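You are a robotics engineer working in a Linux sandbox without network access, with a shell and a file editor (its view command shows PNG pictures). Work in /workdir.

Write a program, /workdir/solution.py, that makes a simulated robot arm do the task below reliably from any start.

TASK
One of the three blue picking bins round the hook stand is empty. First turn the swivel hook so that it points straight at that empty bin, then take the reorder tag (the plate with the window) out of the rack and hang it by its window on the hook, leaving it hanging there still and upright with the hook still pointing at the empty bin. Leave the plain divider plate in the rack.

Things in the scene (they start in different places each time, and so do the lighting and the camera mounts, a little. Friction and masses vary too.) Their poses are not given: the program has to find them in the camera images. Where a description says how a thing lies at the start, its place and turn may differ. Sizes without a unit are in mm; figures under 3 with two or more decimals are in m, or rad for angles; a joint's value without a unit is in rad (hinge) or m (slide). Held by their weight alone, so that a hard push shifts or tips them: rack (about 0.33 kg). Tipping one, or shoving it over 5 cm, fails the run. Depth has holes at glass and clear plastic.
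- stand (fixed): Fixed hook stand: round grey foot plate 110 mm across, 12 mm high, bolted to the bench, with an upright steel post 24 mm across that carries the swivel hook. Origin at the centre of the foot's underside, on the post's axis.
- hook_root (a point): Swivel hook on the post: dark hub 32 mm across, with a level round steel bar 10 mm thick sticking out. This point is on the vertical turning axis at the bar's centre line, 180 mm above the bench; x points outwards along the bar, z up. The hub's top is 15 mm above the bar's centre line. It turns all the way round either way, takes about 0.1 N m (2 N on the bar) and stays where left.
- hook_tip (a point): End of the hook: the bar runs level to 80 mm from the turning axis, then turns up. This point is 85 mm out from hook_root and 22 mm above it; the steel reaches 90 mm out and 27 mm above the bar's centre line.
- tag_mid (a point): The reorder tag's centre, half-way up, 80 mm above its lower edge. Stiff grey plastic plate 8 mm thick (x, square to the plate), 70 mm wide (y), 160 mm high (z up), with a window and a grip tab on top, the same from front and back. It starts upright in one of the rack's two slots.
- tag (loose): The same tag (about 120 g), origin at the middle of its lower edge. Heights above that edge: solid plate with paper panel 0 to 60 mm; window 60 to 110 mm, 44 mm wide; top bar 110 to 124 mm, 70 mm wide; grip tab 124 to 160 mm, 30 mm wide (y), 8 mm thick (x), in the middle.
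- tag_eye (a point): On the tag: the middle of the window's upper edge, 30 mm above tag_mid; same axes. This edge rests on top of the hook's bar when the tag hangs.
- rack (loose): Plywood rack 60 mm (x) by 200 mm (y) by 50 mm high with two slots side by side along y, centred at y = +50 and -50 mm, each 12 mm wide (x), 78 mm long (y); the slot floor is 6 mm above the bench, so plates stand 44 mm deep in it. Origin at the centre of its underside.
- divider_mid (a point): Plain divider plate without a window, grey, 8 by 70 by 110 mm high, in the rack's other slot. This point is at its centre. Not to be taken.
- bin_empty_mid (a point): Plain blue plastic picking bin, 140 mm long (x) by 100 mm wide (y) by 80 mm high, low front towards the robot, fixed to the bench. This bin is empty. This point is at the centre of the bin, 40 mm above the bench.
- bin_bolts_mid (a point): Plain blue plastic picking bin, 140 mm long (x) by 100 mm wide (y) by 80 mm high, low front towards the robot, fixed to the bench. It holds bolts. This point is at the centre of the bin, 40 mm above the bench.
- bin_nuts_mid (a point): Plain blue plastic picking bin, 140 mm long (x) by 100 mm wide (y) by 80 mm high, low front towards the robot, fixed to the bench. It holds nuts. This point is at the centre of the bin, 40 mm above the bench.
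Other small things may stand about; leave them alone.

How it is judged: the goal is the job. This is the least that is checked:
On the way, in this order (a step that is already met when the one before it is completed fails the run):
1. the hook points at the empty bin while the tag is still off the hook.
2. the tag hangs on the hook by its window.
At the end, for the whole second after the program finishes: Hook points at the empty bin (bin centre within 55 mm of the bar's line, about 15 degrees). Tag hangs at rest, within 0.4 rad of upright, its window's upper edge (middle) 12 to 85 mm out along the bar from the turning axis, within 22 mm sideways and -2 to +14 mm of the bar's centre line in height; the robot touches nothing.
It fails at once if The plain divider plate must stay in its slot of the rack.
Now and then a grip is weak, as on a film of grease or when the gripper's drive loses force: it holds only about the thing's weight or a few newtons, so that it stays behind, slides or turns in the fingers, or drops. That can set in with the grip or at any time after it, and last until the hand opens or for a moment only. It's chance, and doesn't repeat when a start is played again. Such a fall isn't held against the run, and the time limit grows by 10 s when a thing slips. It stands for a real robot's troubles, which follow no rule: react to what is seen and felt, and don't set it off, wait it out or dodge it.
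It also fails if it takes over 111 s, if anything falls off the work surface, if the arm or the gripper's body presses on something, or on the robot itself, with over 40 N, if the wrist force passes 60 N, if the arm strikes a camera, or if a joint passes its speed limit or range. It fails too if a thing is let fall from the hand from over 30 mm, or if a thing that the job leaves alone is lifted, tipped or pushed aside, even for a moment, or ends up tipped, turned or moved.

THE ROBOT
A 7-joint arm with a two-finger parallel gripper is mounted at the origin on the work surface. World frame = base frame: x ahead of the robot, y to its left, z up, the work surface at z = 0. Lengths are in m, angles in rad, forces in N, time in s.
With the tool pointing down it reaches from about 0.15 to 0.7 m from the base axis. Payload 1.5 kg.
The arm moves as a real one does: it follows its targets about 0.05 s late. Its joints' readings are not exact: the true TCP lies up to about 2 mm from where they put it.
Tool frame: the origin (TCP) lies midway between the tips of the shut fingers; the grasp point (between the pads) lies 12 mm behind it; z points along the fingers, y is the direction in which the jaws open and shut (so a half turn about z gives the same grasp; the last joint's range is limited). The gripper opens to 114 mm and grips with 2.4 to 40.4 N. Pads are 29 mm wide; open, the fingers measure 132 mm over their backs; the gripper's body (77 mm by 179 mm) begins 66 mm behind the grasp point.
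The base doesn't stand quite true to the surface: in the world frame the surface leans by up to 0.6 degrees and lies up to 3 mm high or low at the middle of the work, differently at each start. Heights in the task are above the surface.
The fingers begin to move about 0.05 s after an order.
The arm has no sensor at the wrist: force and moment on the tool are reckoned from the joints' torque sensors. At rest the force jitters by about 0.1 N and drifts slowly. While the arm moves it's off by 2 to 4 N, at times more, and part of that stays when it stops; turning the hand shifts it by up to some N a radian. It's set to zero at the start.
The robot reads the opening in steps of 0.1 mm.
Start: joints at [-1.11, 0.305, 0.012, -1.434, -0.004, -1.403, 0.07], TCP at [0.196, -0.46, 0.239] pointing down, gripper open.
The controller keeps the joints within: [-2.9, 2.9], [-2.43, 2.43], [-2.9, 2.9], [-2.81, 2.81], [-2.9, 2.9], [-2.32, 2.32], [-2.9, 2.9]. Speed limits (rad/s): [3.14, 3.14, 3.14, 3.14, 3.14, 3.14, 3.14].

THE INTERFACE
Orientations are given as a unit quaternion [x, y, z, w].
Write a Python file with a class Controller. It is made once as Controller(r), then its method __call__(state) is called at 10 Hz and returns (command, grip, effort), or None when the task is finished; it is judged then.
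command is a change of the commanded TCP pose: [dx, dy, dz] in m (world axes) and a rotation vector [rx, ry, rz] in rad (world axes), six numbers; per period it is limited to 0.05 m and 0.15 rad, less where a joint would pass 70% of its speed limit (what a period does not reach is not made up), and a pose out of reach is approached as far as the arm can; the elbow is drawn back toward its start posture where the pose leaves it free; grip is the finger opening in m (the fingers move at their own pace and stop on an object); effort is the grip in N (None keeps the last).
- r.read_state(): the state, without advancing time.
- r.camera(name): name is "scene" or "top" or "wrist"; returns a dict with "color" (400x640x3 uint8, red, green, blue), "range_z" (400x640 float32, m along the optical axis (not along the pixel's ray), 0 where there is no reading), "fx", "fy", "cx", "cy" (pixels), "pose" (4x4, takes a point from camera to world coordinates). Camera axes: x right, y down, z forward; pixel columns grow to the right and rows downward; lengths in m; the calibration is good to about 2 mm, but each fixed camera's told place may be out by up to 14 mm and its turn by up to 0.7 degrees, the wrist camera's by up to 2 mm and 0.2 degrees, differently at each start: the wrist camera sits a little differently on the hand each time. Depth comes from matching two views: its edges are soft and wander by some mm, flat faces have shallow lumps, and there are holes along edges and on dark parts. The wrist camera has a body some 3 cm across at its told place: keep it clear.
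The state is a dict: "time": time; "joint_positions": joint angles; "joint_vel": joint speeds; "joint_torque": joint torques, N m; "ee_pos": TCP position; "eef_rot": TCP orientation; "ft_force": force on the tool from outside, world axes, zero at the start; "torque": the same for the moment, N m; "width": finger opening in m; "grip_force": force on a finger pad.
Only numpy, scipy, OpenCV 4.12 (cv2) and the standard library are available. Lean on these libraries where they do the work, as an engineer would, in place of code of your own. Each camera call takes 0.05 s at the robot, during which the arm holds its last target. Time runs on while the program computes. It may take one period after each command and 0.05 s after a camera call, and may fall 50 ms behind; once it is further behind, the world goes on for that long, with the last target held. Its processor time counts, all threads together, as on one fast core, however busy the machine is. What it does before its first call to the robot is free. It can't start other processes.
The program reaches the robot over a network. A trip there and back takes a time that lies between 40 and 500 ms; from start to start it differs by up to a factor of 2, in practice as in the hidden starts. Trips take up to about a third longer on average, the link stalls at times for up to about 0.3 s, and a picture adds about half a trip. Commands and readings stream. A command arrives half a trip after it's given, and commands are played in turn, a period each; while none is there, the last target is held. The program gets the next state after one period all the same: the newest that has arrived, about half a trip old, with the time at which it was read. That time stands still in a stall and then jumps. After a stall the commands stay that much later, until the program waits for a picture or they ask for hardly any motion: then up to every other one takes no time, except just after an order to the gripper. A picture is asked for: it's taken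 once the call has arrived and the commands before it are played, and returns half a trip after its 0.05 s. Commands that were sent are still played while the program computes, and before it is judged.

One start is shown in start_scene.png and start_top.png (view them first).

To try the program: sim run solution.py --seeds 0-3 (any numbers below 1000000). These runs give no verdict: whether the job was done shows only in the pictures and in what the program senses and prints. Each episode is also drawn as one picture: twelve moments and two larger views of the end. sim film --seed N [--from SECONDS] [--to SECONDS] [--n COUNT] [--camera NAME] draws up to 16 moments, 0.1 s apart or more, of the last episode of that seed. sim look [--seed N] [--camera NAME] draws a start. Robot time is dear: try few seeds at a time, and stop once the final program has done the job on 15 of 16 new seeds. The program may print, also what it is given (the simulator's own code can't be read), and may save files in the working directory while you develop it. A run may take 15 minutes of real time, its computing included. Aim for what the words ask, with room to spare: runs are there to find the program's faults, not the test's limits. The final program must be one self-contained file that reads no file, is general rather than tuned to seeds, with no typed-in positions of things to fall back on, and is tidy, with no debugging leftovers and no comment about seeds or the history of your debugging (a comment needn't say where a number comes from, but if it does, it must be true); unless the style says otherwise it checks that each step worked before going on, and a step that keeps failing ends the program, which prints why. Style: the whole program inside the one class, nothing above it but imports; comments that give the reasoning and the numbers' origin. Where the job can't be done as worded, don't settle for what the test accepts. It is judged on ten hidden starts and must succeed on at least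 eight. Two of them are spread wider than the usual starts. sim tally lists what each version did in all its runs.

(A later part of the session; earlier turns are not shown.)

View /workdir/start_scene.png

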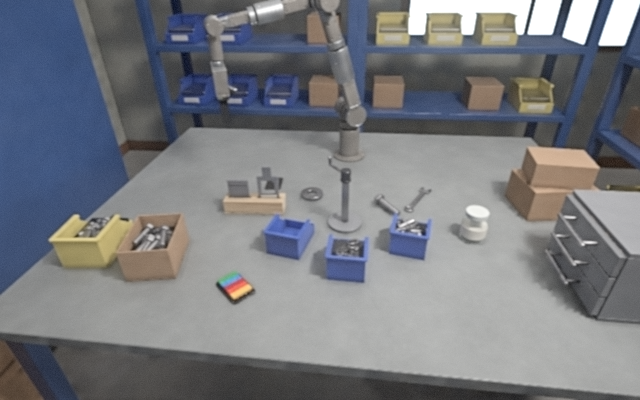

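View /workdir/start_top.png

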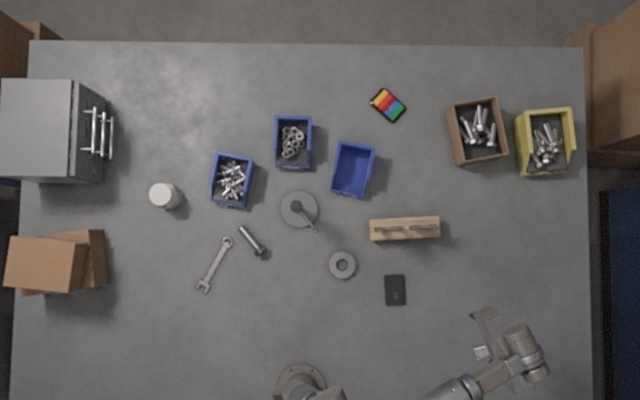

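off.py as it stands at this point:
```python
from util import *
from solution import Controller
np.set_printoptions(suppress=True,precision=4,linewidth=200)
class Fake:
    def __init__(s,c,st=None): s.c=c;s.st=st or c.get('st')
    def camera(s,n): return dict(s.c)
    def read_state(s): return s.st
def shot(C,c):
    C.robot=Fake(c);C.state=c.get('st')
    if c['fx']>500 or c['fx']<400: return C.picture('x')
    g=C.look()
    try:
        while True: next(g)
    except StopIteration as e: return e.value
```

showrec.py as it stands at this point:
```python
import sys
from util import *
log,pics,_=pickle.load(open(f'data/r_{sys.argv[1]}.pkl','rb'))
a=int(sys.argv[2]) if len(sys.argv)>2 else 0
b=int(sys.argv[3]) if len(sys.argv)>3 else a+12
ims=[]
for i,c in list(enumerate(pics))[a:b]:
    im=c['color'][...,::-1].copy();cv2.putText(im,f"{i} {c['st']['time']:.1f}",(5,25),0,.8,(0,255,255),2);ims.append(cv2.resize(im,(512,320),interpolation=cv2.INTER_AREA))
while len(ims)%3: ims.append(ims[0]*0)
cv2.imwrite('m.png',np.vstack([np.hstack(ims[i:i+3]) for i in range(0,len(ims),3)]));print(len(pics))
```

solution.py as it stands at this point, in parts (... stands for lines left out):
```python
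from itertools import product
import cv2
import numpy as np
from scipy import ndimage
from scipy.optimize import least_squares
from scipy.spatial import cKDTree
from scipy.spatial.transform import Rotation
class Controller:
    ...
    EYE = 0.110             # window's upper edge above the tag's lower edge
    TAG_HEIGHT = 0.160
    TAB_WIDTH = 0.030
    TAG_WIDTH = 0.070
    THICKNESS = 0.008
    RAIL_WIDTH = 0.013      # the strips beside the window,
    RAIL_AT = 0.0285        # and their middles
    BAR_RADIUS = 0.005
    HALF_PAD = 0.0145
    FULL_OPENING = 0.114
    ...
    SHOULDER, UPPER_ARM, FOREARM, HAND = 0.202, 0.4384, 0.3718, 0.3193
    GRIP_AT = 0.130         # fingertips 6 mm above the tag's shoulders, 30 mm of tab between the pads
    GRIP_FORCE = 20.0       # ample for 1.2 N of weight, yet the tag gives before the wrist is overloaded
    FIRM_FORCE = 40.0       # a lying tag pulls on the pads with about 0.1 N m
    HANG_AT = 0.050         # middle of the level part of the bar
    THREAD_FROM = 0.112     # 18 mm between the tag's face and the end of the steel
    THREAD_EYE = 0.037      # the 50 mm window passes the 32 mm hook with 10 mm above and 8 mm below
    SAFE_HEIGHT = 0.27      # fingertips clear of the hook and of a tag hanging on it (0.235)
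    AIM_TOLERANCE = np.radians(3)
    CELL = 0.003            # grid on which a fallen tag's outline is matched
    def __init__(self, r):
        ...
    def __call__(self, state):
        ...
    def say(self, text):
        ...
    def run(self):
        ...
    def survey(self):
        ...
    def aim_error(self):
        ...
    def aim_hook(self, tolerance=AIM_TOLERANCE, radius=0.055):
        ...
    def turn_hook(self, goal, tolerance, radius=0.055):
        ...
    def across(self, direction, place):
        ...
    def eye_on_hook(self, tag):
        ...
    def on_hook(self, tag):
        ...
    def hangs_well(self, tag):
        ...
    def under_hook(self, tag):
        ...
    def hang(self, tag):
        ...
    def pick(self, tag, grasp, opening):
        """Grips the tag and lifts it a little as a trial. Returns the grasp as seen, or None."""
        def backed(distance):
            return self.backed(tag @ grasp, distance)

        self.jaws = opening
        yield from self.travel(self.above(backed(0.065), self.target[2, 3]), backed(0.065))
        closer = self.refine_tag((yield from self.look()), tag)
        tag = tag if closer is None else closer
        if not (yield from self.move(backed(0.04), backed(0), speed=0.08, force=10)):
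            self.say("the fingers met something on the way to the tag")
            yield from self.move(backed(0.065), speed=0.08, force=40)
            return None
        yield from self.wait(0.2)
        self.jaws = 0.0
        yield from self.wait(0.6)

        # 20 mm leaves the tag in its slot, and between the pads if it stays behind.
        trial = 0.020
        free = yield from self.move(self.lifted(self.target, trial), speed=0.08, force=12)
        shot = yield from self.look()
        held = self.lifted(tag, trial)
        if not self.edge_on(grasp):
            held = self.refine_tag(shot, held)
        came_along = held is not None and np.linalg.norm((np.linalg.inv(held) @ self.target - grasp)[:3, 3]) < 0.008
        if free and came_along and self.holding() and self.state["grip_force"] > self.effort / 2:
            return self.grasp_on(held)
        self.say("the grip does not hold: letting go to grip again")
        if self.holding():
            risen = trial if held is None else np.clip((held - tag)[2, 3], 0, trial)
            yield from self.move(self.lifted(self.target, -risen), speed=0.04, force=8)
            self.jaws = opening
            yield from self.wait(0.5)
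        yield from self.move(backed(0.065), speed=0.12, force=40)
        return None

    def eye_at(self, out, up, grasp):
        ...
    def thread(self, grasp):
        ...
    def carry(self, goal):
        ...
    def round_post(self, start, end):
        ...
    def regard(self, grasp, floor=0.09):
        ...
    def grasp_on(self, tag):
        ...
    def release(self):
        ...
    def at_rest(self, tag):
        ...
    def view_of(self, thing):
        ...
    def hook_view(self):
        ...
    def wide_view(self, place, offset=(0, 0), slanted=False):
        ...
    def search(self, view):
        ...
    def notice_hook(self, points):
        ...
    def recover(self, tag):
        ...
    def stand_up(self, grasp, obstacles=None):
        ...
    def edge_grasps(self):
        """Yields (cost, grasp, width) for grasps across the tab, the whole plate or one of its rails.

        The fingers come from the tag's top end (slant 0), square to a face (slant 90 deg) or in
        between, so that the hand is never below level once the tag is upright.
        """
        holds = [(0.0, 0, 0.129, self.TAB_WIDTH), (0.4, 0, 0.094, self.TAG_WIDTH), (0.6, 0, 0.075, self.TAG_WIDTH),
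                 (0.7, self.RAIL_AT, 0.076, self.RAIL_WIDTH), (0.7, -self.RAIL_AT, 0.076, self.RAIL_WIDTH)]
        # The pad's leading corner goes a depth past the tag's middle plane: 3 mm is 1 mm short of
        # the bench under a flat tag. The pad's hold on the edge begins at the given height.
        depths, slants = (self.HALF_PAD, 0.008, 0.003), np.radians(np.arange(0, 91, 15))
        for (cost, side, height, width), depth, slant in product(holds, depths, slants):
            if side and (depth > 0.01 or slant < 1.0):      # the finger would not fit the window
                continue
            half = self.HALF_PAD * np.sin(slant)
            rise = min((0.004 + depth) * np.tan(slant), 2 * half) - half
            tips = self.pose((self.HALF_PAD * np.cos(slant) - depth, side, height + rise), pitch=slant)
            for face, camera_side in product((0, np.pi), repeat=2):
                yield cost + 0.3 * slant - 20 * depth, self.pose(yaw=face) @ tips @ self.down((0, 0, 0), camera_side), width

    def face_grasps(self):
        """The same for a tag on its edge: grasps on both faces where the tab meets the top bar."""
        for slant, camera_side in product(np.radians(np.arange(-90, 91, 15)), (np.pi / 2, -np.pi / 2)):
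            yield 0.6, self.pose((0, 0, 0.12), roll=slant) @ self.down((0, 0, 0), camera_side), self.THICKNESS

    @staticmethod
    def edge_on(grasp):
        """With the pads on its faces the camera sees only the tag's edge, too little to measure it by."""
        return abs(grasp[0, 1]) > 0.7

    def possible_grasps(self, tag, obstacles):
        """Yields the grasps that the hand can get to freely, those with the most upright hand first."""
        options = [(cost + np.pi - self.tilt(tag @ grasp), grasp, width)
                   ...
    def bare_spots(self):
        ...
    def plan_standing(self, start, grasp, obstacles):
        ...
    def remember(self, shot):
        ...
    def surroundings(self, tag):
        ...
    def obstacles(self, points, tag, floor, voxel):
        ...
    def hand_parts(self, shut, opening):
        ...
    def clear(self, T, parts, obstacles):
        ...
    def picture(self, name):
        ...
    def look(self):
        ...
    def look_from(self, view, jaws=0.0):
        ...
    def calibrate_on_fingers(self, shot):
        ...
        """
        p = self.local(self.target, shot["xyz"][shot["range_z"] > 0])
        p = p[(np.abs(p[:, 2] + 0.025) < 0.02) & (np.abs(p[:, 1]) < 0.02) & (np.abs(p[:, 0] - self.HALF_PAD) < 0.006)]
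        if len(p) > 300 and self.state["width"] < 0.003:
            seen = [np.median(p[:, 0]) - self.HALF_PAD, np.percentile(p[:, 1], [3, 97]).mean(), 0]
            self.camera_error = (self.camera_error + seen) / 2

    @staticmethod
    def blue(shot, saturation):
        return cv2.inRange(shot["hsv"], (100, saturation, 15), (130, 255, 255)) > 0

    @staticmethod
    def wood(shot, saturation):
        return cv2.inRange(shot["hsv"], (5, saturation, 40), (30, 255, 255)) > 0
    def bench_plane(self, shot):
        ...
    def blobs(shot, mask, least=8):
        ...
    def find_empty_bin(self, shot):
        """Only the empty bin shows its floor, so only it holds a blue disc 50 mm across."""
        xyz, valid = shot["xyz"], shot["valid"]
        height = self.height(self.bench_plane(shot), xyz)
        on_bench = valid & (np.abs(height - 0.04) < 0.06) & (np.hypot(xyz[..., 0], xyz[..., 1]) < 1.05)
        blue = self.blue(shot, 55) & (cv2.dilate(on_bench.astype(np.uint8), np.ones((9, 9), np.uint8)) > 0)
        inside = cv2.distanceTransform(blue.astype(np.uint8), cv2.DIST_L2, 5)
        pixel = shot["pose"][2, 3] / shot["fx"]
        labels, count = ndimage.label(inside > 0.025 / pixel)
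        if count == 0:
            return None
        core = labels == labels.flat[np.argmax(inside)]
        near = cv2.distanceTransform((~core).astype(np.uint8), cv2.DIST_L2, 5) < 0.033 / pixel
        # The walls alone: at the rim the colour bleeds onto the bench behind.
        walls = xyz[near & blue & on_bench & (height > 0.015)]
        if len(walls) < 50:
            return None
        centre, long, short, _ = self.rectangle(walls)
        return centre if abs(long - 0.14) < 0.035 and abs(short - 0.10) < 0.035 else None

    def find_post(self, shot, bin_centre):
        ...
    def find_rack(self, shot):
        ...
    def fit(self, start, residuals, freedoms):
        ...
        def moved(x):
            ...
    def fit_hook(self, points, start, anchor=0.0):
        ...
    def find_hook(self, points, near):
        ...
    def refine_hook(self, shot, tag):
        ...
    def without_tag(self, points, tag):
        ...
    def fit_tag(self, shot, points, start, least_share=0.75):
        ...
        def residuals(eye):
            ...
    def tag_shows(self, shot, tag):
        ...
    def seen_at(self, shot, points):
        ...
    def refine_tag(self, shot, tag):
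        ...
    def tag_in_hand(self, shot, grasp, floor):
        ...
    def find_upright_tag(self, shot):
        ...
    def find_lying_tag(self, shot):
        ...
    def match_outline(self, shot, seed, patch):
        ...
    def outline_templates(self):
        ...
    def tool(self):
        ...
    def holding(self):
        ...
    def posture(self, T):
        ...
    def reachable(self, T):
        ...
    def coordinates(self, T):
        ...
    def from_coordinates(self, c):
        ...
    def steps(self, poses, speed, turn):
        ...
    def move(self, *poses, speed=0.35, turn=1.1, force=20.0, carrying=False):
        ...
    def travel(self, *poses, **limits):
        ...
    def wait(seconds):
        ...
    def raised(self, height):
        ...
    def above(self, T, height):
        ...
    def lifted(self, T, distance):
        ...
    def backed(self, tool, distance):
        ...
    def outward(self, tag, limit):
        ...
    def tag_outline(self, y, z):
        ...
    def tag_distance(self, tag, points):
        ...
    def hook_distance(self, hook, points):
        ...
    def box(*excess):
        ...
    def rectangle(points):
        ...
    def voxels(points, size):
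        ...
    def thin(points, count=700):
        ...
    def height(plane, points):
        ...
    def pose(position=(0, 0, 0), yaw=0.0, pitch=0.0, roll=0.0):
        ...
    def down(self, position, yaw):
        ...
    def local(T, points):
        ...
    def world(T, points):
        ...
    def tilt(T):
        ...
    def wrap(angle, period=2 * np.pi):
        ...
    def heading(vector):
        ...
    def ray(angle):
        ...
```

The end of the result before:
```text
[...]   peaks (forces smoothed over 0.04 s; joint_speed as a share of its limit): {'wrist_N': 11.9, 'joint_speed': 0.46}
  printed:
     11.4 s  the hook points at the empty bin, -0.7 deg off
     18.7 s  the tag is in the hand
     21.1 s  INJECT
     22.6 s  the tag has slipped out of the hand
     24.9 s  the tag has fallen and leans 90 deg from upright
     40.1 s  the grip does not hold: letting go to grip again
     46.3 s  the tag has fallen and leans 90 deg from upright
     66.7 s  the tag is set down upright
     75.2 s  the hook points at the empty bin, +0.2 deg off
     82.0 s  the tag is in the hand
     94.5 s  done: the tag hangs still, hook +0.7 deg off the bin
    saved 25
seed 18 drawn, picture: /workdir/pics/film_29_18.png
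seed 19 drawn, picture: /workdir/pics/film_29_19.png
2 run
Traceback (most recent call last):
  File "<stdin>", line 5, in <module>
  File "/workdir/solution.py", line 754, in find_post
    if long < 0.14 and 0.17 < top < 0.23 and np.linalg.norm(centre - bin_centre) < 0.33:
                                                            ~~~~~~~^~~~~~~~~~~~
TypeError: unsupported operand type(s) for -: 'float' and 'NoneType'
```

```bash
cd /workdir; OMP_NUM_THREADS=1 python3 - <<'E'
from off import *
for k in range(26):
    C=Controller(None)
    log,p,m=pickle.load(open(f'data/r_{k}.pkl','rb'))
    rc=C.rectangle;o=[]
    def r(P): x=rc(P);o.append((len(P),np.round(x[1:3],3)));return x
    C.rectangle=r
    for i in (0,1): C.find_empty_bin(shot(C,p[i]))
    print(k,o)
log,p,m=pickle.load(open(f'data/r_25.pkl','rb'))
for st,T,j in log:
    if 37<st['time']<41: print(round(st['time'],2),T[2,3].round(4),st['ee_pos'][2].round(4),st['ft_force'].round(1),round(st['width'],4),round(st['grip_force'],1))
E
python3 showrec.py 25 9 21
```

View /workdir/m.png

```text
0 [(820, array([0.142, 0.113])), (4452, array([0.144, 0.107]))]
1 [(815, array([0.151, 0.119])), (4540, array([0.149, 0.112]))]
2 [(679, array([0.155, 0.118])), (4624, array([0.146, 0.11 ]))]
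3 [(603, array([0.149, 0.116])), (4653, array([0.145, 0.108]))]
4 [(512, array([0.148, 0.113])), (4938, array([0.145, 0.109]))]
5 [(756, array([0.154, 0.126])), (3680, array([0.139, 0.11 ]))]
6 [(608, array([0.153, 0.117])), (3586, array([0.142, 0.108]))]
7 [(890, array([0.156, 0.118])), (5195, array([0.145, 0.112]))]
8 [(618, array([0.151, 0.114])), (4563, array([0.148, 0.106]))]
9 [(650, array([0.164, 0.115])), (4697, array([0.15 , 0.106]))]
10 [(679, array([0.155, 0.118])), (4515, array([0.148, 0.109]))]
11 [(650, array([0.164, 0.115])), (4771, array([0.149, 0.108]))]
12 [(738, array([0.153, 0.116])), (4336, array([0.147, 0.108]))]
13 [(650, array([0.164, 0.115])), (4771, array([0.149, 0.108]))]
14 [(960, array([0.154, 0.142])), (3967, array([0.144, 0.11 ]))]
15 [(820, array([0.15 , 0.124])), (5386, array([0.145, 0.13 ]))]
16 [(840, array([0.151, 0.123])), (5070, array([0.144, 0.112]))]
17 [(605, array([0.149, 0.118])), (4308, array([0.147, 0.104]))]
18 [(650, array([0.164, 0.115])), (4690, array([0.15 , 0.109]))]
19 [(605, array([0.149, 0.118])), (4388, array([0.148, 0.105]))]
20 [(820, array([0.15 , 0.124])), (5403, array([0.146, 0.111]))]
21 [(569, array([0.149, 0.11 ])), (4143, array([0.144, 0.112]))]
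22 [(650, array([0.164, 0.115])), (4750, array([0.15 , 0.109]))]
23 [(820, array([0.15 , 0.124])), (5398, array([0.146, 0.111]))]
24 [(793, array([0.163, 0.12 ])), (4436, array([0.148, 0.112]))]
25 [(551, array([0.148, 0.116])), (4539, array([0.145, 0.11 ]))]
37.19 0.0568 0.0623 [ 0.4  0.1 -1.9] 0.048 0.0
37.29 0.051 0.0623 [ 0.8  0.1 -1.7] 0.048 0.0
37.37 0.0433 0.062 [-0.  1. -2.] 0.048 0.0
37.51 0.0356 0.0601 [ 0.9  0.8 -0.9] 0.048 0.0
37.57 0.0278 0.0591 [ 1.6  1.2 -0.1] 0.048 0.0
37.71 0.02 0.0529 [ 0.6  1.9 -0.2] 0.048 0.0
37.81 0.0123 0.0438 [ 0.8  1.5 -1.6] 0.048 0.0
37.88 0.0065 0.0378 [ 2.   1.1 -2.6] 0.048 0.0
38.0 0.0026 0.027 [ 1.4  1.1 -2.3] 0.048 0.0
38.08 0.0006 0.0212 [ 1.7  2.  -1.3] 0.048 0.0
38.2 0.0006 0.0125 [-0.  1. -1.] 0.048 0.0
38.27 0.0006 0.008 [ 1.3  2.1 -2.1] 0.048 0.0
38.4 0.0006 0.0033 [ 0.6  1.7 -1.6] 0.048 0.0
38.51 0.0006 0.0021 [ 1.1  1.9 -0.2] 0.048 0.0
38.61 0.0006 0.0021 [1.  0.8 1.6] 0.048 1.1
38.69 0.0006 0.002 [-0.4  1.2  2.1] 0.0478 1.3
38.79 0.0006 0.0019 [-3.   1.8  5.3] 0.0402 3.2
38.9 0.0006 0.0019 [-3.5  0.6  7.5] 0.0297 41.7
39.01 0.0023 0.0019 [-4.   0.2  9.4] 0.0297 41.8
39.1 0.0056 0.0019 [-4.6  0.4 10.1] 0.0297 42.4
39.21 0.0106 0.0019 [-4.8  0.2 11.2] 0.0297 43.0
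39.31 0.0156 0.0019 [-4.1 -0.1  8.8] 0.0297 42.9
39.4 0.019 0.002 [-2.3 -0.5  3.3] 0.0297 41.6
39.51 0.019 0.0029 [-0.  -1.  -2.9] 0.0297 40.0
39.59 0.019 0.0068 [ 2.4  1.4 -3.2] 0.0297 40.0
39.71 0.019 0.0142 [ 1.4  0.5 -2.3] 0.0297 40.0
39.8 0.0191 0.0187 [ 2.2  1.3 -2.4] 0.0297 40.0
40.33 0.0174 0.0203 [ 1.3  0.5 -3.2] 0.0297 40.0
40.43 0.0147 0.0203 [ 1.6  0.5 -3.4] 0.0297 40.0
40.52 0.0112 0.0203 [ 1.4  0.4 -3.2] 0.0297 40.0
40.63 0.0077 0.0203 [ 0.1  0.5 -3.5] 0.0297 40.0
40.73 0.0051 0.0203 [-0.4  1.3 -3.2] 0.0297 40.0
40.83 0.0033 0.0183 [ 1.7  1.5 -2.7] 0.0297 40.0
40.93 0.0025 0.0133 [ 2.3  1.7 -2.9] 0.0297 40.0
34
```

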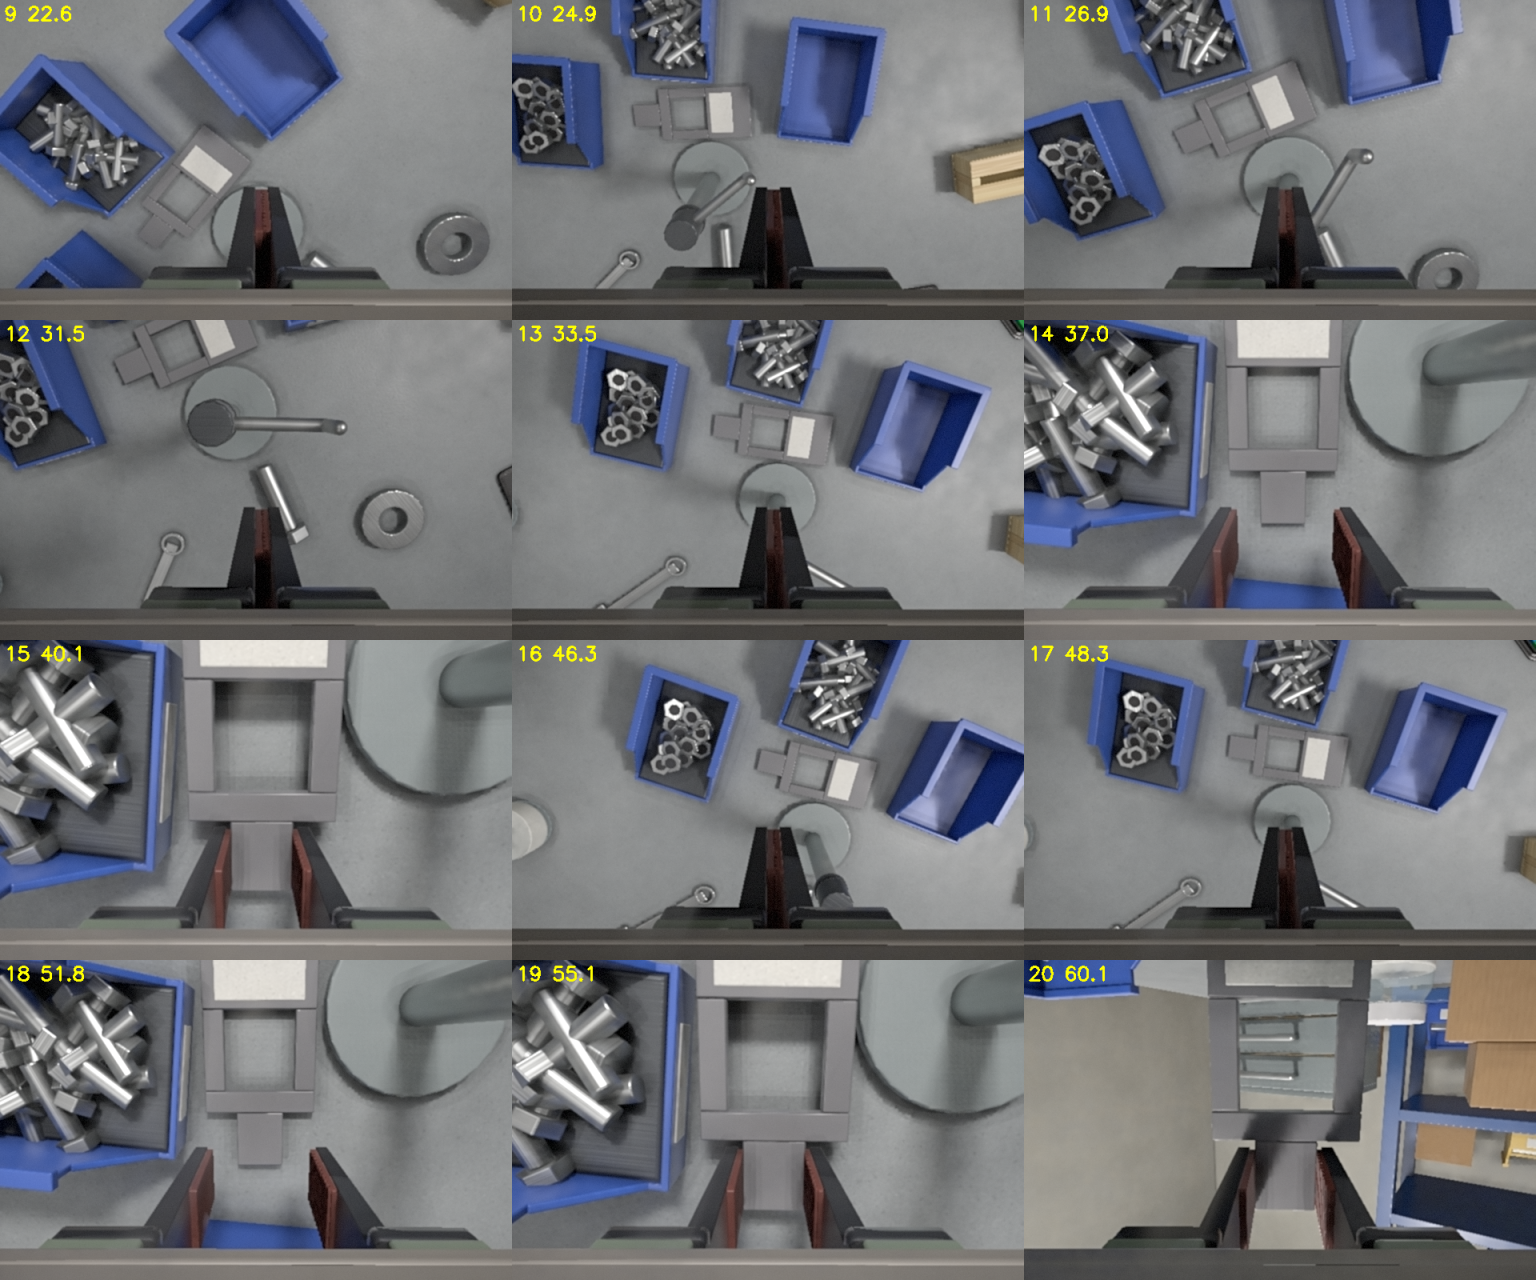

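```bash
cd /workdir; python3 - <<'E'
exec(open('ed.py').read())
rep('''        free = yield from self.move(self.lifted(self.target, trial), speed=0.08, force=12)
''','''        yield from self.move(self.lifted(self.target, trial), speed=0.08, force=25)
''')
rep("if free and came_along","if came_along")
rep("(self.HALF_PAD, 0.008, 0.003)","(self.HALF_PAD, 0.008, 0.0025)")
rep("middle plane: 3 mm is 1 mm short of","middle plane: 2.5 mm is 1.5 mm short of")
between('''    @staticmethod
    def rectangle''','''    @staticmethod
    def voxels''','''    def rectangle(self, points):
        """Centre, length, width and direction of the least rectangle round all but stray points, from above."""
        angles = np.radians(np.arange(0, 180, 2))
        axes = np.array([np.cos(angles), np.sin(angles)])
        low, high = np.percentile(self.thin(points, 1500)[:, :2] @ axes, [1, 99], axis=0)
        size = high - low
        square = np.roll(size, 45)
        long = np.argmin(np.where(size >= square, size * square, np.inf))
        sides = [long, (long + 45) % 90]
        return np.r_[axes[:, sides] @ (low + high)[sides] / 2, 0], size[long], square[long], angles[long]

''')
rep('''abs(long - 0.14) < 0.035 and abs(short - 0.10) < 0.035 else None''','''abs(long - 0.14) < 0.05 and abs(short - 0.10) < 0.05 else None''')
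save()
E
OMP_NUM_THREADS=1 python3 - <<'E'
from off import *
import time
for k in list(range(10))+[12,14,15,16,17,20,21,24,25]:
    C=Controller(None)
    log,p,m=pickle.load(open(f'data/r_{k}.pkl','rb'))
    rc=C.rectangle;o=[]
    def r(P): x=rc(P);o.append(np.round(x[1:3],3));return x
    C.rectangle=r
    s0=shot(C,p[0]);s=shot(C,p[1]);b=C.find_empty_bin(s0);bb=C.find_empty_bin(s);C.rectangle=rc
    t=time.process_time();post=C.find_post(s0,b);rk=C.find_rack(s0);t=time.process_time()-t;C.bench=C.bench_plane(s);h=C.find_hook(s['points'],post)
    print(k,o,np.degrees(C.heading(bb-h[:3,3])).round(1),np.degrees(C.heading(b-post)).round(1),rk[:2,3],round(C.wrap(C.heading(rk[:3,0]),np.pi),2),round(t,2))
E
awk 'length>120{print FILENAME": "FNR}' solution.py; sed -n 1,620p solution.py
```

```text
0 [array([0.132, 0.109]), array([0.139, 0.103])] 61.2 59.6 [ 0.4746 -0.2052] 0.0 0.07
1 [array([0.147, 0.113]), array([0.141, 0.101])] 21.2 23.7 [ 0.4036 -0.2335] -0.1 0.07
2 [array([0.151, 0.115]), array([0.139, 0.102])] -46.4 -44.3 [ 0.3972 -0.2356] 0.17 0.07
3 [array([0.144, 0.115]), array([0.139, 0.103])] -51.4 -47.6 [ 0.4259 -0.1721] 0.17 0.08
4 [array([0.146, 0.11 ]), array([0.138, 0.102])] -45.4 -43.3 [ 0.4987 -0.3017] -0.21 0.07
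5 [array([0.146, 0.119]), array([0.135, 0.102])] 65.4 61.8 [ 0.4523 -0.3752] -0.21 0.08
6 [array([0.149, 0.113]), array([0.138, 0.102])] -45.6 -43.3 [ 0.4975 -0.3622] -0.07 0.07
7 [array([0.143, 0.113]), array([0.138, 0.103])] 60.7 60.6 [ 0.4154 -0.1746] 0.17 0.07
8 [array([0.144, 0.11 ]), array([0.138, 0.101])] 17.2 18.8 [ 0.4579 -0.2326] 0.14 0.08
9 [array([0.147, 0.11 ]), array([0.143, 0.101])] -3.3 -2.0 [ 0.4919 -0.2519] -0.17 0.09
12 [array([0.146, 0.112]), array([0.14 , 0.102])] 6.8 7.3 [ 0.5129 -0.3158] 0.14 0.08
14 [array([0.147, 0.121]), array([0.139, 0.103])] 57.2 57.2 [ 0.4799 -0.3163] 0.21 0.08
15 [array([0.145, 0.116]), array([0.138, 0.103])] 58.2 59.2 [ 0.4888 -0.3096] 0.21 0.08
16 [array([0.146, 0.111]), array([0.138, 0.103])] 76.1 75.6 [ 0.521  -0.2855] 0.17 0.08
17 [array([0.146, 0.114]), array([0.14 , 0.102])] -47.4 -45.2 [ 0.4444 -0.294 ] -0.1 0.07
20 [array([0.145, 0.116]), array([0.138, 0.104])] 58.4 59.2 [ 0.4888 -0.3096] 0.21 0.07
21 [array([0.144, 0.109]), array([0.139, 0.103])] 71.8 71.5 [ 0.4121 -0.4279] 0.0 0.07
24 [array([0.157, 0.116]), array([0.14 , 0.104])] 4.2 6.1 [ 0.5091 -0.3326] 0.14 0.08
25 [array([0.145, 0.11 ]), array([0.137, 0.104])] -54.2 -53.1 [ 0.5433 -0.4029] 0.14 0.08
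solution.py: 525
solution.py: 912
from itertools import product

import cv2
import numpy as np
from scipy import ndimage
from scipy.optimize import least_squares
from scipy.spatial import cKDTree
from scipy.spatial.transform import Rotation


class Controller:
    """Turns the swivel hook to the empty bin and hangs the reorder tag on it.

    The fixed cameras are told up to some 30 mm wrong at the bench, so they only say where to
    look. Whatever is touched is measured by fitting its known shape to the wrist camera's depth.

    The hook is pushed round with the shut fingers. The tag is held by the two narrow edges of its
    tab: that centres it between the fingers and lets the wrist camera see its face in the hand.
    A tag that slips out is searched for, stood upright on the bench and taken again from above.

    The job is one generator that yields a command per period. Poses are 4x4 matrices, with the
    task's axes for tag, hook and rack; a "grasp" is the tool's pose in the tag's frame.
    """

    # Sizes from the task.
    EYE = 0.110             # window's upper edge above the tag's lower edge
    TAG_HEIGHT = 0.160
    TAB_WIDTH = 0.030
    TAG_WIDTH = 0.070
    THICKNESS = 0.008
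    RAIL_WIDTH = 0.013      # the strips beside the window,
    RAIL_AT = 0.0285        # and their middles
    BAR_RADIUS = 0.005
    HALF_PAD = 0.0145
    FULL_OPENING = 0.114

    # The arm's links, fitted to its own joint and TCP readings.
    SHOULDER, UPPER_ARM, FOREARM, HAND = 0.202, 0.4384, 0.3718, 0.3193

    GRIP_AT = 0.130         # fingertips 6 mm above the tag's shoulders, 30 mm of tab between the pads
    GRIP_FORCE = 20.0       # ample for 1.2 N of weight, yet the tag gives before the wrist is overloaded
    FIRM_FORCE = 40.0       # a lying tag pulls on the pads with about 0.1 N m
    HANG_AT = 0.050         # middle of the level part of the bar
    THREAD_FROM = 0.112     # 18 mm between the tag's face and the end of the steel
    THREAD_EYE = 0.037      # the 50 mm window passes the 32 mm hook with 10 mm above and 8 mm below
    SAFE_HEIGHT = 0.27      # fingertips clear of the hook and of a tag hanging on it (0.235)
    AIM_TOLERANCE = np.radians(3)
    CELL = 0.003            # grid on which a fallen tag's outline is matched

    def __init__(self, r):
        self.robot = r
        self.state = None
        self.target = None                  # where the commands sent so far put the tool
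        self.jaws = 0.0
        self.effort = self.GRIP_FORCE
        self.camera_error = np.zeros(3)     # of the wrist camera, in tool axes
        self.bench = self.bin = self.rack = self.hook = None
        self.tall_things = None             # x, y and height above the bench, from the top camera
        self.views = []                     # the same from each wide wrist picture
        self.templates = list(self.outline_templates())
        self.job = self.run()

    def __call__(self, state):
        self.state = state
        try:
            command = next(self.job, None)
        except RuntimeError as reason:
            self.say(f"giving up: {reason}")
            return None
        return None if command is None else (command, self.jaws, self.effort)

    def say(self, text):
        print(f"{self.state['time']:5.1f} s  {text}")

    # ------------------------------------------------------------------ the job

    def run(self):
        """Looks where the tag is and does what that calls for, until it hangs well."""
        self.target = self.tool()
        yield from self.survey()
        yield from self.aim_hook()
        view = self.view_of(self.rack)
        for _ in range(10):
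            tag = yield from self.search(view)
            aimed = abs(self.aim_error()) < 2 * self.AIM_TOLERANCE
            if self.on_hook(tag):
                tag, view = (yield from self.at_rest(tag)), self.hook_view()
                if tag is None:
                    continue
                if not self.hangs_well(tag):
                    view = yield from self.hang(tag)
                elif not aimed:
                    yield from self.aim_hook(1.5 * self.AIM_TOLERANCE, radius=0.082)    # outside the tag
                    view = self.hook_view()
                else:
                    self.say(f"done: the tag hangs still, hook {np.degrees(self.aim_error()):+.1f} deg off the bin")
                    return
            elif self.tilt(tag) > 0.2 or self.under_hook(tag):
                view = yield from self.recover(tag)
            elif not aimed:
                yield from self.aim_hook()
                view = self.view_of(tag)
            else:
                view = yield from self.hang(tag)
        raise RuntimeError("the tag does not hang on the hook after ten steps")

    def survey(self):
        """Finds bin, stand and rack from above, then measures hook and bin with the wrist camera."""
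        for _ in range(3):
            top = self.picture("top")
            centre = self.find_empty_bin(top)
            if centre is None:
                continue
            post, self.rack = self.find_post(top, centre), self.find_rack(top)
            if post is None or self.rack is None:       # the dark hub, say, may leave only a hole in the depth
                scene = self.picture("scene")
                post = self.find_post(scene, centre) if post is None else post
                self.rack = self.find_rack(scene) if self.rack is None else self.rack
            if post is not None and self.rack is not None:
                break
        else:
            raise RuntimeError("the fixed cameras do not show the empty bin, the stand and the rack")

        # The picture's long side lies from hub to bin, and both show beyond the fingertips.
        aim = self.heading(centre - post)
        yaw = self.across(aim, post)
        for height in (0.34, 0.38, 0.31):
            view = self.down(post + 0.06 * self.ray(aim) - 0.04 * self.ray(yaw) + [0, 0, height], yaw)
            self.calibrate_on_fingers((yield from self.look_from(view)))
            shot = yield from self.look()
            self.bench = self.bench_plane(shot)
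            self.hook, self.bin = self.find_hook(shot["points"], post), self.find_empty_bin(shot)
            if self.hook is not None and self.bin is not None and np.linalg.norm(self.bin - centre) < 0.06:
                break
        else:
            raise RuntimeError("the wrist camera does not show the hook and the empty bin")
        self.remember(shot)

        # The bin, seen by both cameras, tells how far the top camera is out.
        shift = self.bin - centre
        self.rack[:3, 3] += shift
        height = self.height(self.bench_plane(top), top["xyz"])
        tall = top["valid"] & (height > 0.03) & (height < 0.25)
        self.tall_things = np.c_[top["xyz"][tall][:, :2], height[tall]] + shift

    # ----------------------------------------------------------------- the hook

    def aim_error(self):
        return self.wrap(self.heading(self.bin - self.hook[:3, 3]) - self.heading(self.hook[:3, 0]))

    def aim_hook(self, tolerance=AIM_TOLERANCE, radius=0.055):
        yield from self.turn_hook(self.heading(self.bin - self.hook[:3, 3]), tolerance, radius)
        self.say(f"the hook points at the empty bin, {np.degrees(self.aim_error()):+.1f} deg off")

    def turn_hook(self, goal, tolerance, radius=0.055):
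        """Pushes the bar round with the shut fingers, which pass between hub and upturned end.

        The hand keeps its yaw, so a half turn costs the last joint no range; the yaw is such that
        the fingers' flat side lies against the bar at the end. What a push misses by is added to
        the next one, since most of it is a steady error between camera and fingers.
        """
        lead, yaw = 0.0, self.across(goal, self.hook[:3, 3])
        for _ in range(4):
            root, now = self.hook[:3, 3], self.heading(self.hook[:3, 0])
            turn = self.wrap(goal - now)
            if abs(turn) < tolerance:
                return
            sense = np.sign(turn)
            # The fingers come down with 9 mm between the bar and their corner, 18 mm from the TCP.
            first = now - sense * np.arcsin(0.032 / radius)
            last = now + turn + lead - sense * np.arcsin((self.HALF_PAD + self.BAR_RADIUS) / radius)
            arc = [self.down(root + radius * self.ray(a) - [0, 0, 0.012], yaw) for a in np.linspace(first, last, 25)]
            self.jaws = 0.0
            yield from self.travel(self.raised(self.SAFE_HEIGHT), self.lifted(arc[0], 0.08))
            yield from self.look()
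            if (yield from self.move(arc[0], speed=0.12, force=12)):
                yield from self.move(*arc, speed=0.07, force=15)
            yield from self.wait(0.2)
            clear = self.pose(-sense * 0.008 * self.ray(goal + np.pi / 2)) @ self.target
            view = self.down(root + 0.035 * self.ray(goal) - 0.05 * self.ray(yaw) + [0, 0, 0.085], yaw)
            yield from self.travel(clear, self.lifted(clear, 0.085), view, speed=0.18)
            hook = self.find_hook((yield from self.look())["points"], root)
            if hook is None:
                raise RuntimeError("lost sight of the hook")
            self.hook = hook
            miss = self.wrap(goal - self.heading(hook[:3, 0]))
            lead += miss if abs(miss) < 0.15 else 0.0
        if abs(miss) > 2 * tolerance:
            raise RuntimeError("the hook does not turn where it is pushed")

    def across(self, direction, place):
        """A yaw square to a direction: the one nearer the present yaw, if the last joint allows it."""
        azimuth, now = self.heading(place), self.heading(self.target[:3, 0])
        yaw = now + self.wrap(direction + np.pi / 2 - now, np.pi)
        return yaw if abs(self.wrap(yaw - azimuth)) < 1.9 else yaw + np.pi

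    def eye_on_hook(self, tag):
        return self.local(self.hook, self.world(tag, [0, 0, self.EYE]))

    def on_hook(self, tag):
        """Whether the bar passes through the window."""
        out, side, up = self.eye_on_hook(tag)
        return 0.01 < out < 0.095 and abs(side) < 0.024 and -0.005 < up < 0.048 and self.tilt(tag) < 0.7

    def hangs_well(self, tag):
        """The task's limits, drawn in by more than the measurement's error."""
        out, side, up = self.eye_on_hook(tag)
        return 0.018 < out < 0.078 and abs(side) < 0.013 and 0.001 < up < 0.011 and self.tilt(tag) < 0.25

    def under_hook(self, tag):
        """Whether the hook is in the way of the hand, or of lifting the tag."""
        out, side, _ = self.local(self.hook, self.world(tag, [[0, 0, z] for z in np.linspace(0, 0.16, 9)])).T
        return bool(np.any((out > 0) & (out < 0.1) & (np.abs(side) < 0.05)))

    # ---------------------------------------------------------- hanging the tag

    def hang(self, tag):
        """Takes an upright tag and leaves it on the bar. Returns where to look for it next."""
        threaded = self.on_hook(tag)
        grasp = self.down((0, 0, self.GRIP_AT), 0)
        self.effort = self.GRIP_FORCE
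        grasp = yield from self.pick(self.outward(tag, np.pi / 2), grasp, self.TAB_WIDTH + 0.026)
        if grasp is None:
            return self.view_of(tag)
        self.say("the tag is in the hand")
        if threaded:
            yield from self.move(self.eye_at(self.HANG_AT, 0.025, grasp), speed=0.05, turn=0.4, force=10)
        else:
            grasp = yield from self.thread(grasp)
        if grasp is not None:
            yield from self.move(self.eye_at(self.HANG_AT, self.BAR_RADIUS, grasp), speed=0.04, force=8)
            yield from self.wait(0.2)
            yield from self.release()
        return self.hook_view() if np.linalg.norm((self.target - self.hook)[:2, 3]) < 0.11 else None

    def pick(self, tag, grasp, opening):
        """Grips the tag and lifts it a little as a trial. Returns the grasp as seen, or None."""
        def backed(distance):
            return self.backed(tag @ grasp, distance)

        self.jaws = opening
        yield from self.travel(self.above(backed(0.065), self.target[2, 3]), backed(0.065))
        closer = self.refine_tag((yield from self.look()), tag)
        tag = tag if closer is None else closer
        if not (yield from self.move(backed(0.04), backed(0), speed=0.08, force=10)):
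            self.say("the fingers met something on the way to the tag")
            yield from self.move(backed(0.065), speed=0.08, force=40)
            return None
        yield from self.wait(0.2)
        self.jaws = 0.0
        yield from self.wait(0.6)

        # 20 mm leaves the tag in its slot, and between the pads if it stays behind.
        trial = 0.020
        yield from self.move(self.lifted(self.target, trial), speed=0.08, force=25)
        shot = yield from self.look()
        held = self.lifted(tag, trial)
        if not self.edge_on(grasp):
            held = self.refine_tag(shot, held)
        came_along = held is not None and np.linalg.norm((np.linalg.inv(held) @ self.target - grasp)[:3, 3]) < 0.008
        if came_along and self.holding() and self.state["grip_force"] > self.effort / 2:
            return self.grasp_on(held)
        self.say("the grip does not hold: letting go to grip again")
        if self.holding():
            risen = trial if held is None else np.clip((held - tag)[2, 3], 0, trial)
< truncated lines 287-382 >
...     self.jaws = width + gap
            yield np.zeros(6)
        yield from self.travel(self.backed(self.target, 0.06), speed=0.12)

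    def at_rest(self, tag):
        """The hanging tag's pose once it stays the same over three more pictures, or None."""
        still = 0
        for attempt in range(15):
            yield from self.wait(0.1 * (attempt % 3))       # uneven, so as not to keep step with a swing
            shot = yield from self.look()
            before, tag = tag, self.find_upright_tag(shot)
            if tag is None or not self.on_hook(tag):
                break
            # Fits of a resting tag scatter by about 0.01 rad.
            still = still + 1 if np.linalg.norm((tag - before)[:3, 2]) < 0.025 else 0
            if still == 3:
                return tag
        return None

    # ------------------------------------------------------------ a dropped tag

    def view_of(self, thing):
        """A tool pose from which the camera sees the face of an upright tag standing at a pose."""
        yaw = self.heading(self.outward(thing, np.pi / 2)[:3, 0])
        place = thing[:3, 3] + 0.015 * self.ray(yaw)
        place[2] = max(self.SAFE_HEIGHT, place[2] + self.TAG_HEIGHT + 0.05)
        return self.down(place, yaw)

    def hook_view(self):
        return self.view_of(self.hook @ self.pose((self.HANG_AT, 0, -self.EYE)))

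    def wide_view(self, place, offset=(0, 0), slanted=False):
        """A high tool pose, offset outwards and sideways from a place and looking down or at it."""
        axes = self.pose(yaw=self.heading(place))
        shift = self.world(axes, [*offset, 0])
        spot = place[:2] + shift[:2]
        view = self.down([*spot * max(1.0, 0.25 / np.linalg.norm(spot)), 0.32], self.heading(spot))
        if slanted:
            view[:3, :3] = cv2.Rodrigues(np.cross([0, 0, 1], shift) / 0.35)[0] @ view[:3, :3]
        return view

    def search(self, view):
        """Returns the tag's pose, looking from the given view first and then widely round about."""
        last = (self.tool() if view is None else view)[:3, 3]
        by_hook = np.linalg.norm((last - self.hook[:3, 3])[:2]) < 0.25
        # A wide view covers about 0.7 by 0.4 m, and a falling tag ends within some 0.2 m. The
        # slanted ones are for a tag that has come to rest on an edge.
        views = [self.wide_view(last), self.wide_view(last, (-0.14, 0), True), self.wide_view(last, (0, 0.16), True),
                 self.wide_view(last, (0.13, 0)), self.wide_view(last, (0, -0.16), True),
                 self.wide_view(last, (-0.16, 0)), self.wide_view(last, (0, 0.25)), self.wide_view(last, (0, -0.25))]
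        views = [spot for spot in views if self.posture(spot)[3] > 0.4]     # not with a straight wrist
        for spot in views if view is None else [view, *views]:
            shot = yield from self.look_from(spot, self.FULL_OPENING if spot is view else 0.0)
            self.remember(shot)
            if by_hook:
                self.notice_hook(shot["points"])
            tag = self.find_upright_tag(shot)
            if tag is None:
                tag = self.find_lying_tag(shot)
            if tag is not None:
                if by_hook:
                    self.notice_hook(self.without_tag(shot["points"], tag))
                return tag
        raise RuntimeError("the tag is nowhere to be seen")

    def notice_hook(self, points):
        """A falling tag may knock the hook round. Small differences are the far view's own error."""
        hook = self.find_hook(points, self.hook[:3, 3])
        if hook is not None:
            turned, moved = np.linalg.norm((hook - self.hook)[:3, [0, 3]], axis=0)
            if moved < 0.01 and turned > self.AIM_TOLERANCE:
                self.hook[:3, :3] = hook[:3, :3]

    def recover(self, tag):
        """Picks up a fallen tag and stands it on the bench. Returns where to look for it next."""
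        self.say(f"the tag has fallen and leans {np.degrees(self.tilt(tag)):.0f} deg from upright")
        centre = self.world(tag, [0, 0, 0.08])
        if self.under_hook(tag):
            bearing = self.heading(centre - self.hook[:3, 3])
            side = np.sign(self.wrap(self.heading(self.hook[:3, 0]) - bearing))
            yield from self.turn_hook(bearing + side * 2.2, 0.3)

        # The surroundings, and the bench's height here, from straight above the tag.
        shot = yield from self.look_from(self.wide_view(centre, (-0.02, 0)))
        self.remember(shot)
        self.bench = self.bench_plane(shot)
        closer = self.refine_tag(shot, tag)
        if closer is not None:
            tag = closer
        elif abs(tag[2, 0]) > 0.5:      # its face should have shown from here, so it has moved
            return None

        near, everything = self.obstacles(shot["points"], tag, 0.005, 0.003), self.surroundings(tag)
        for grasp, width in self.possible_grasps(tag, near):
            if self.plan_standing(tag @ grasp, grasp, everything) is not None:
                break
        else:
            raise RuntimeError("the tag lies where the hand cannot get a grip on it")
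        self.effort = self.FIRM_FORCE
        grasp = yield from self.pick(tag, grasp, width + 0.018)
        if grasp is None:
            return None
        # Up, and then a little away from the post, so that a tag leaning on it clears the hub.
        away = self.pose(0.012 * self.ray(self.heading(centre - self.hook[:3, 3])))
        yield from self.move(self.lifted(self.target, 0.015), away @ self.lifted(self.target, 0.03),
                             speed=0.1, force=15, carrying=True)
        view = yield from self.stand_up(grasp, everything)
        if view is not None and abs(self.aim_error()) > 2 * self.AIM_TOLERANCE:
            yield from self.aim_hook()
        return view

    def stand_up(self, grasp, obstacles=None):
        """Stands the held tag on bare bench. It is 8 mm thick, so it must be upright within 3 deg."""
        if not self.holding():
            return None
        if obstacles is None:
            obstacles = self.surroundings(self.target @ np.linalg.inv(grasp))
        plan = self.plan_standing(self.target, grasp, obstacles)
        if plan is None:
            raise RuntimeError("there is no bare place within reach to stand the tag")
        spot, path = plan
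        yield from self.move(*path, speed=0.25, turn=0.9, carrying=True)
        for gap in (0.02, 0.008):
            _, grasp = yield from self.regard(grasp, floor=0.03)
            if grasp is None:
                return None
            yield from self.move(self.lifted(spot @ grasp, gap), speed=0.06, turn=0.4, carrying=True)
        # The height is known to some 5 mm. The arm is soft (about 1.5 N per mm, as measured), so it
        # is sent too low: by as much as it stays short, it presses, and that is taken back.
        self.effort = self.GRIP_FORCE
        for gap in (-0.005, -0.009, -0.013):
            yield from self.move(self.lifted(spot @ grasp, gap), speed=0.015, force=8, carrying=True)
            sent = self.target[2, 3]
            yield from self.look()
            if self.target[2, 3] - sent > 0.0015:
                yield from self.move(self.lifted(self.target, self.target[2, 3] - sent), speed=0.015)
                yield from self.wait(0.3)
                break
        if not self.holding():
            return None
        if np.linalg.norm((self.target - spot @ grasp)[:3, 3]) > 0.018:
            raise RuntimeError("something is in the way of setting the tag down")
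        yield from self.release()
        self.say("the tag is set down upright")
        return self.view_of(spot)

    def edge_grasps(self):
        """Yields (cost, grasp, width) for grasps across the tab, the whole plate or one of its rails.

        The fingers come from the tag's top end (slant 0), square to a face (slant 90 deg) or in
        between, so that the hand is never below level once the tag is upright.
        """
        holds = [(0.0, 0, 0.129, self.TAB_WIDTH), (0.4, 0, 0.094, self.TAG_WIDTH), (0.6, 0, 0.075, self.TAG_WIDTH),
                 (0.7, self.RAIL_AT, 0.076, self.RAIL_WIDTH), (0.7, -self.RAIL_AT, 0.076, self.RAIL_WIDTH)]
        # The pad's leading corner goes a depth past the tag's middle plane: 2.5 mm is 1.5 mm short of
        # the bench under a flat tag. The pad's hold on the edge begins at the given height.
        depths, slants = (self.HALF_PAD, 0.008, 0.0025), np.radians(np.arange(0, 91, 15))
        for (cost, side, height, width), depth, slant in product(holds, depths, slants):
            if side and (depth > 0.01 or slant < 1.0):      # the finger would not fit the window
                continue
            half = self.HALF_PAD * np.sin(slant)
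            rise = min((0.004 + depth) * np.tan(slant), 2 * half) - half
            tips = self.pose((self.HALF_PAD * np.cos(slant) - depth, side, height + rise), pitch=slant)
            for face, camera_side in product((0, np.pi), repeat=2):
                yield cost + 0.3 * slant - 20 * depth, self.pose(yaw=face) @ tips @ self.down((0, 0, 0), camera_side), width

    def face_grasps(self):
        """The same for a tag on its edge: grasps on both faces where the tab meets the top bar."""
        for slant, camera_side in product(np.radians(np.arange(-90, 91, 15)), (np.pi / 2, -np.pi / 2)):
            yield 0.6, self.pose((0, 0, 0.12), roll=slant) @ self.down((0, 0, 0), camera_side), self.THICKNESS

    @staticmethod
    def edge_on(grasp):
        """With the pads on its faces the camera sees only the tag's edge, too little to measure it by."""
        return abs(grasp[0, 1]) > 0.7

    def possible_grasps(self, tag, obstacles):
        """Yields the grasps that the hand can get to freely, those with the most upright hand first."""
        options = [(cost + np.pi - self.tilt(tag @ grasp), grasp, width)
                   for cost, grasp, width in (*self.edge_grasps(), *self.face_grasps())]
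        for _, grasp, width in sorted(options, key=lambda option: option[0]):
            tool, hand = tag @ grasp, self.hand_parts(width, width + 0.018)
            if self.tilt(tool) < np.pi - 1.0 or not self.reachable(tool) or not self.clear(tool, hand, obstacles):
                continue
            back = self.backed(tool, 0.065)
            poses = [self.lifted(tool, 0.03), *self.steps([tool, back, self.above(back, self.SAFE_HEIGHT)], 0.2, 2)]
            if all(self.reachable(T) and self.clear(T, hand, obstacles) for T in poses):
                yield grasp, width

    def bare_spots(self):
        """Places where the wrist camera has seen nothing but bench for 50 mm all round."""
        cell, size = 0.006, 300
        seen, taken = np.zeros((2, size, size), bool)
        for points in self.views:
            index = np.clip((points[:, :2] / cell + size / 2).astype(int), 0, size - 1) @ [size, 1]
            count = np.bincount(index, minlength=size ** 2).reshape(size, size)
            total = np.bincount(index, points[:, 2], size ** 2).reshape(size, size)
            seen |= count > 1
            taken |= (count > 1) & (np.abs(total) > 0.0028 * count)
        room = ndimage.distance_transform_edt(ndimage.binary_closing(seen) & ~taken) * cell
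        spots = (np.argwhere(room[::5, ::5] > 0.05) * 5 + 0.5 - size / 2) * cell
        # The hook must be free to turn, and the standing tag easy to reach from above.
        reach = np.linalg.norm(spots, axis=1)
        spots = spots[(reach > 0.27) & (reach < 0.62) & (np.linalg.norm(spots - self.hook[:2, 3], axis=1) > 0.17)]
        return np.c_[spots, spots @ self.bench[:2] + self.bench[2]]

    def plan_standing(self, start, grasp, obstacles):
        """Returns the pose in which to stand the held tag and a free path to just above it, or None."""
        spots = self.bare_spots()
        turns = [self.pose(yaw=yaw) for yaw in np.arange(24) * np.pi / 12]
        hand = self.hand_parts(0.0, self.TAG_WIDTH + 0.026)
        plate = [((0, 0, 0.08), (0.004, 0.035, 0.08), 0.012)]
        options = []
        for place, turn in product(self.thin(spots, 40), turns):
            spot = turn.copy()
            spot[:3, 3] = place
            tool = spot @ grasp
            if self.reachable(tool):
                spin = np.arccos(np.clip((np.trace(tool[:3, :3].T @ start[:3, :3]) - 1) / 2, -1, 1))
                strain = max(0.0, abs(self.posture(tool)[4]) - 2.2)     # the last joint near its stop
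                options.append((4 * np.linalg.norm((tool - start)[:3, 3]) + spin + 2 * strain, spot))
        for _, spot in sorted(options, key=lambda option: option[0]):
            tool = spot @ grasp
            if not all(self.reachable(T) and self.clear(T, hand, obstacles) for T in (tool, self.backed(tool, 0.06))):
                continue
            # The climb from the start is not checked here: it begins among the things the tag lay by.
            for height in (0.22, 0.3, 0.39):
                path = [self.above(start, height), self.above(tool, height), self.lifted(tool, 0.04)]
                if all(self.reachable(T) and self.clear(T, hand, obstacles)
                       and self.clear(T @ np.linalg.inv(grasp), plate, obstacles) for T in self.steps(path, 0.2, 2)):
                    return spot, path
        return None

    def remember(self, shot):
        """Each picture is levelled on its own bench plane, as the camera's tilt error turns with the hand."""
        points = shot["points"]
        self.views.append(np.c_[points[:, :2], self.height(self.bench_plane(shot), points)])

    def surroundings(self, tag):
        points = np.vstack([*self.views, self.tall_things])
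        points[:, 2] += points[:, :2] @ self.bench[:2] + self.bench[2]
        return self.obstacles(points, tag, 0.015, 0.008)

    def obstacles(self, points, tag, floor, voxel):
        """Points of all that stands on the bench, with the stand's hidden sides and without the tag."""
        points = points[self.height(self.bench, points) > floor]
        points = points[self.tag_distance(tag, points) > 0.003 + voxel / 2]
        # The hook may have turned since the pictures were taken, so its model takes its place.
        p = self.local(self.hook, points)
        points = self.voxels(points[(np.hypot(p[:, 0], p[:, 1]) > 0.11) | (p[:, 2] < -0.06)], voxel)
        post = [self.ray(a) * (0.016 if z > -0.017 else 0.012) + [0, 0, z]
                for a in np.arange(12) * np.pi / 6 for z in np.arange(0.015, -0.17, -0.005)]
        bar = [(x, y, z) for x in np.arange(0.016, 0.091, 0.004) for y in (-0.005, 0.005)
               for z in (-0.005, 0.005, 0.027 if x > 0.075 else 0)]
        return np.vstack([points, self.world(self.hook, post), self.world(self.hook, bar)])

    def hand_parts(self, shut, opening):
        """Boxes round the hand in tool axes, as (centre, half size, clearance wanted).

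        Fingers, their carriages and the body's lower end are as the wrist camera's depth shows
```

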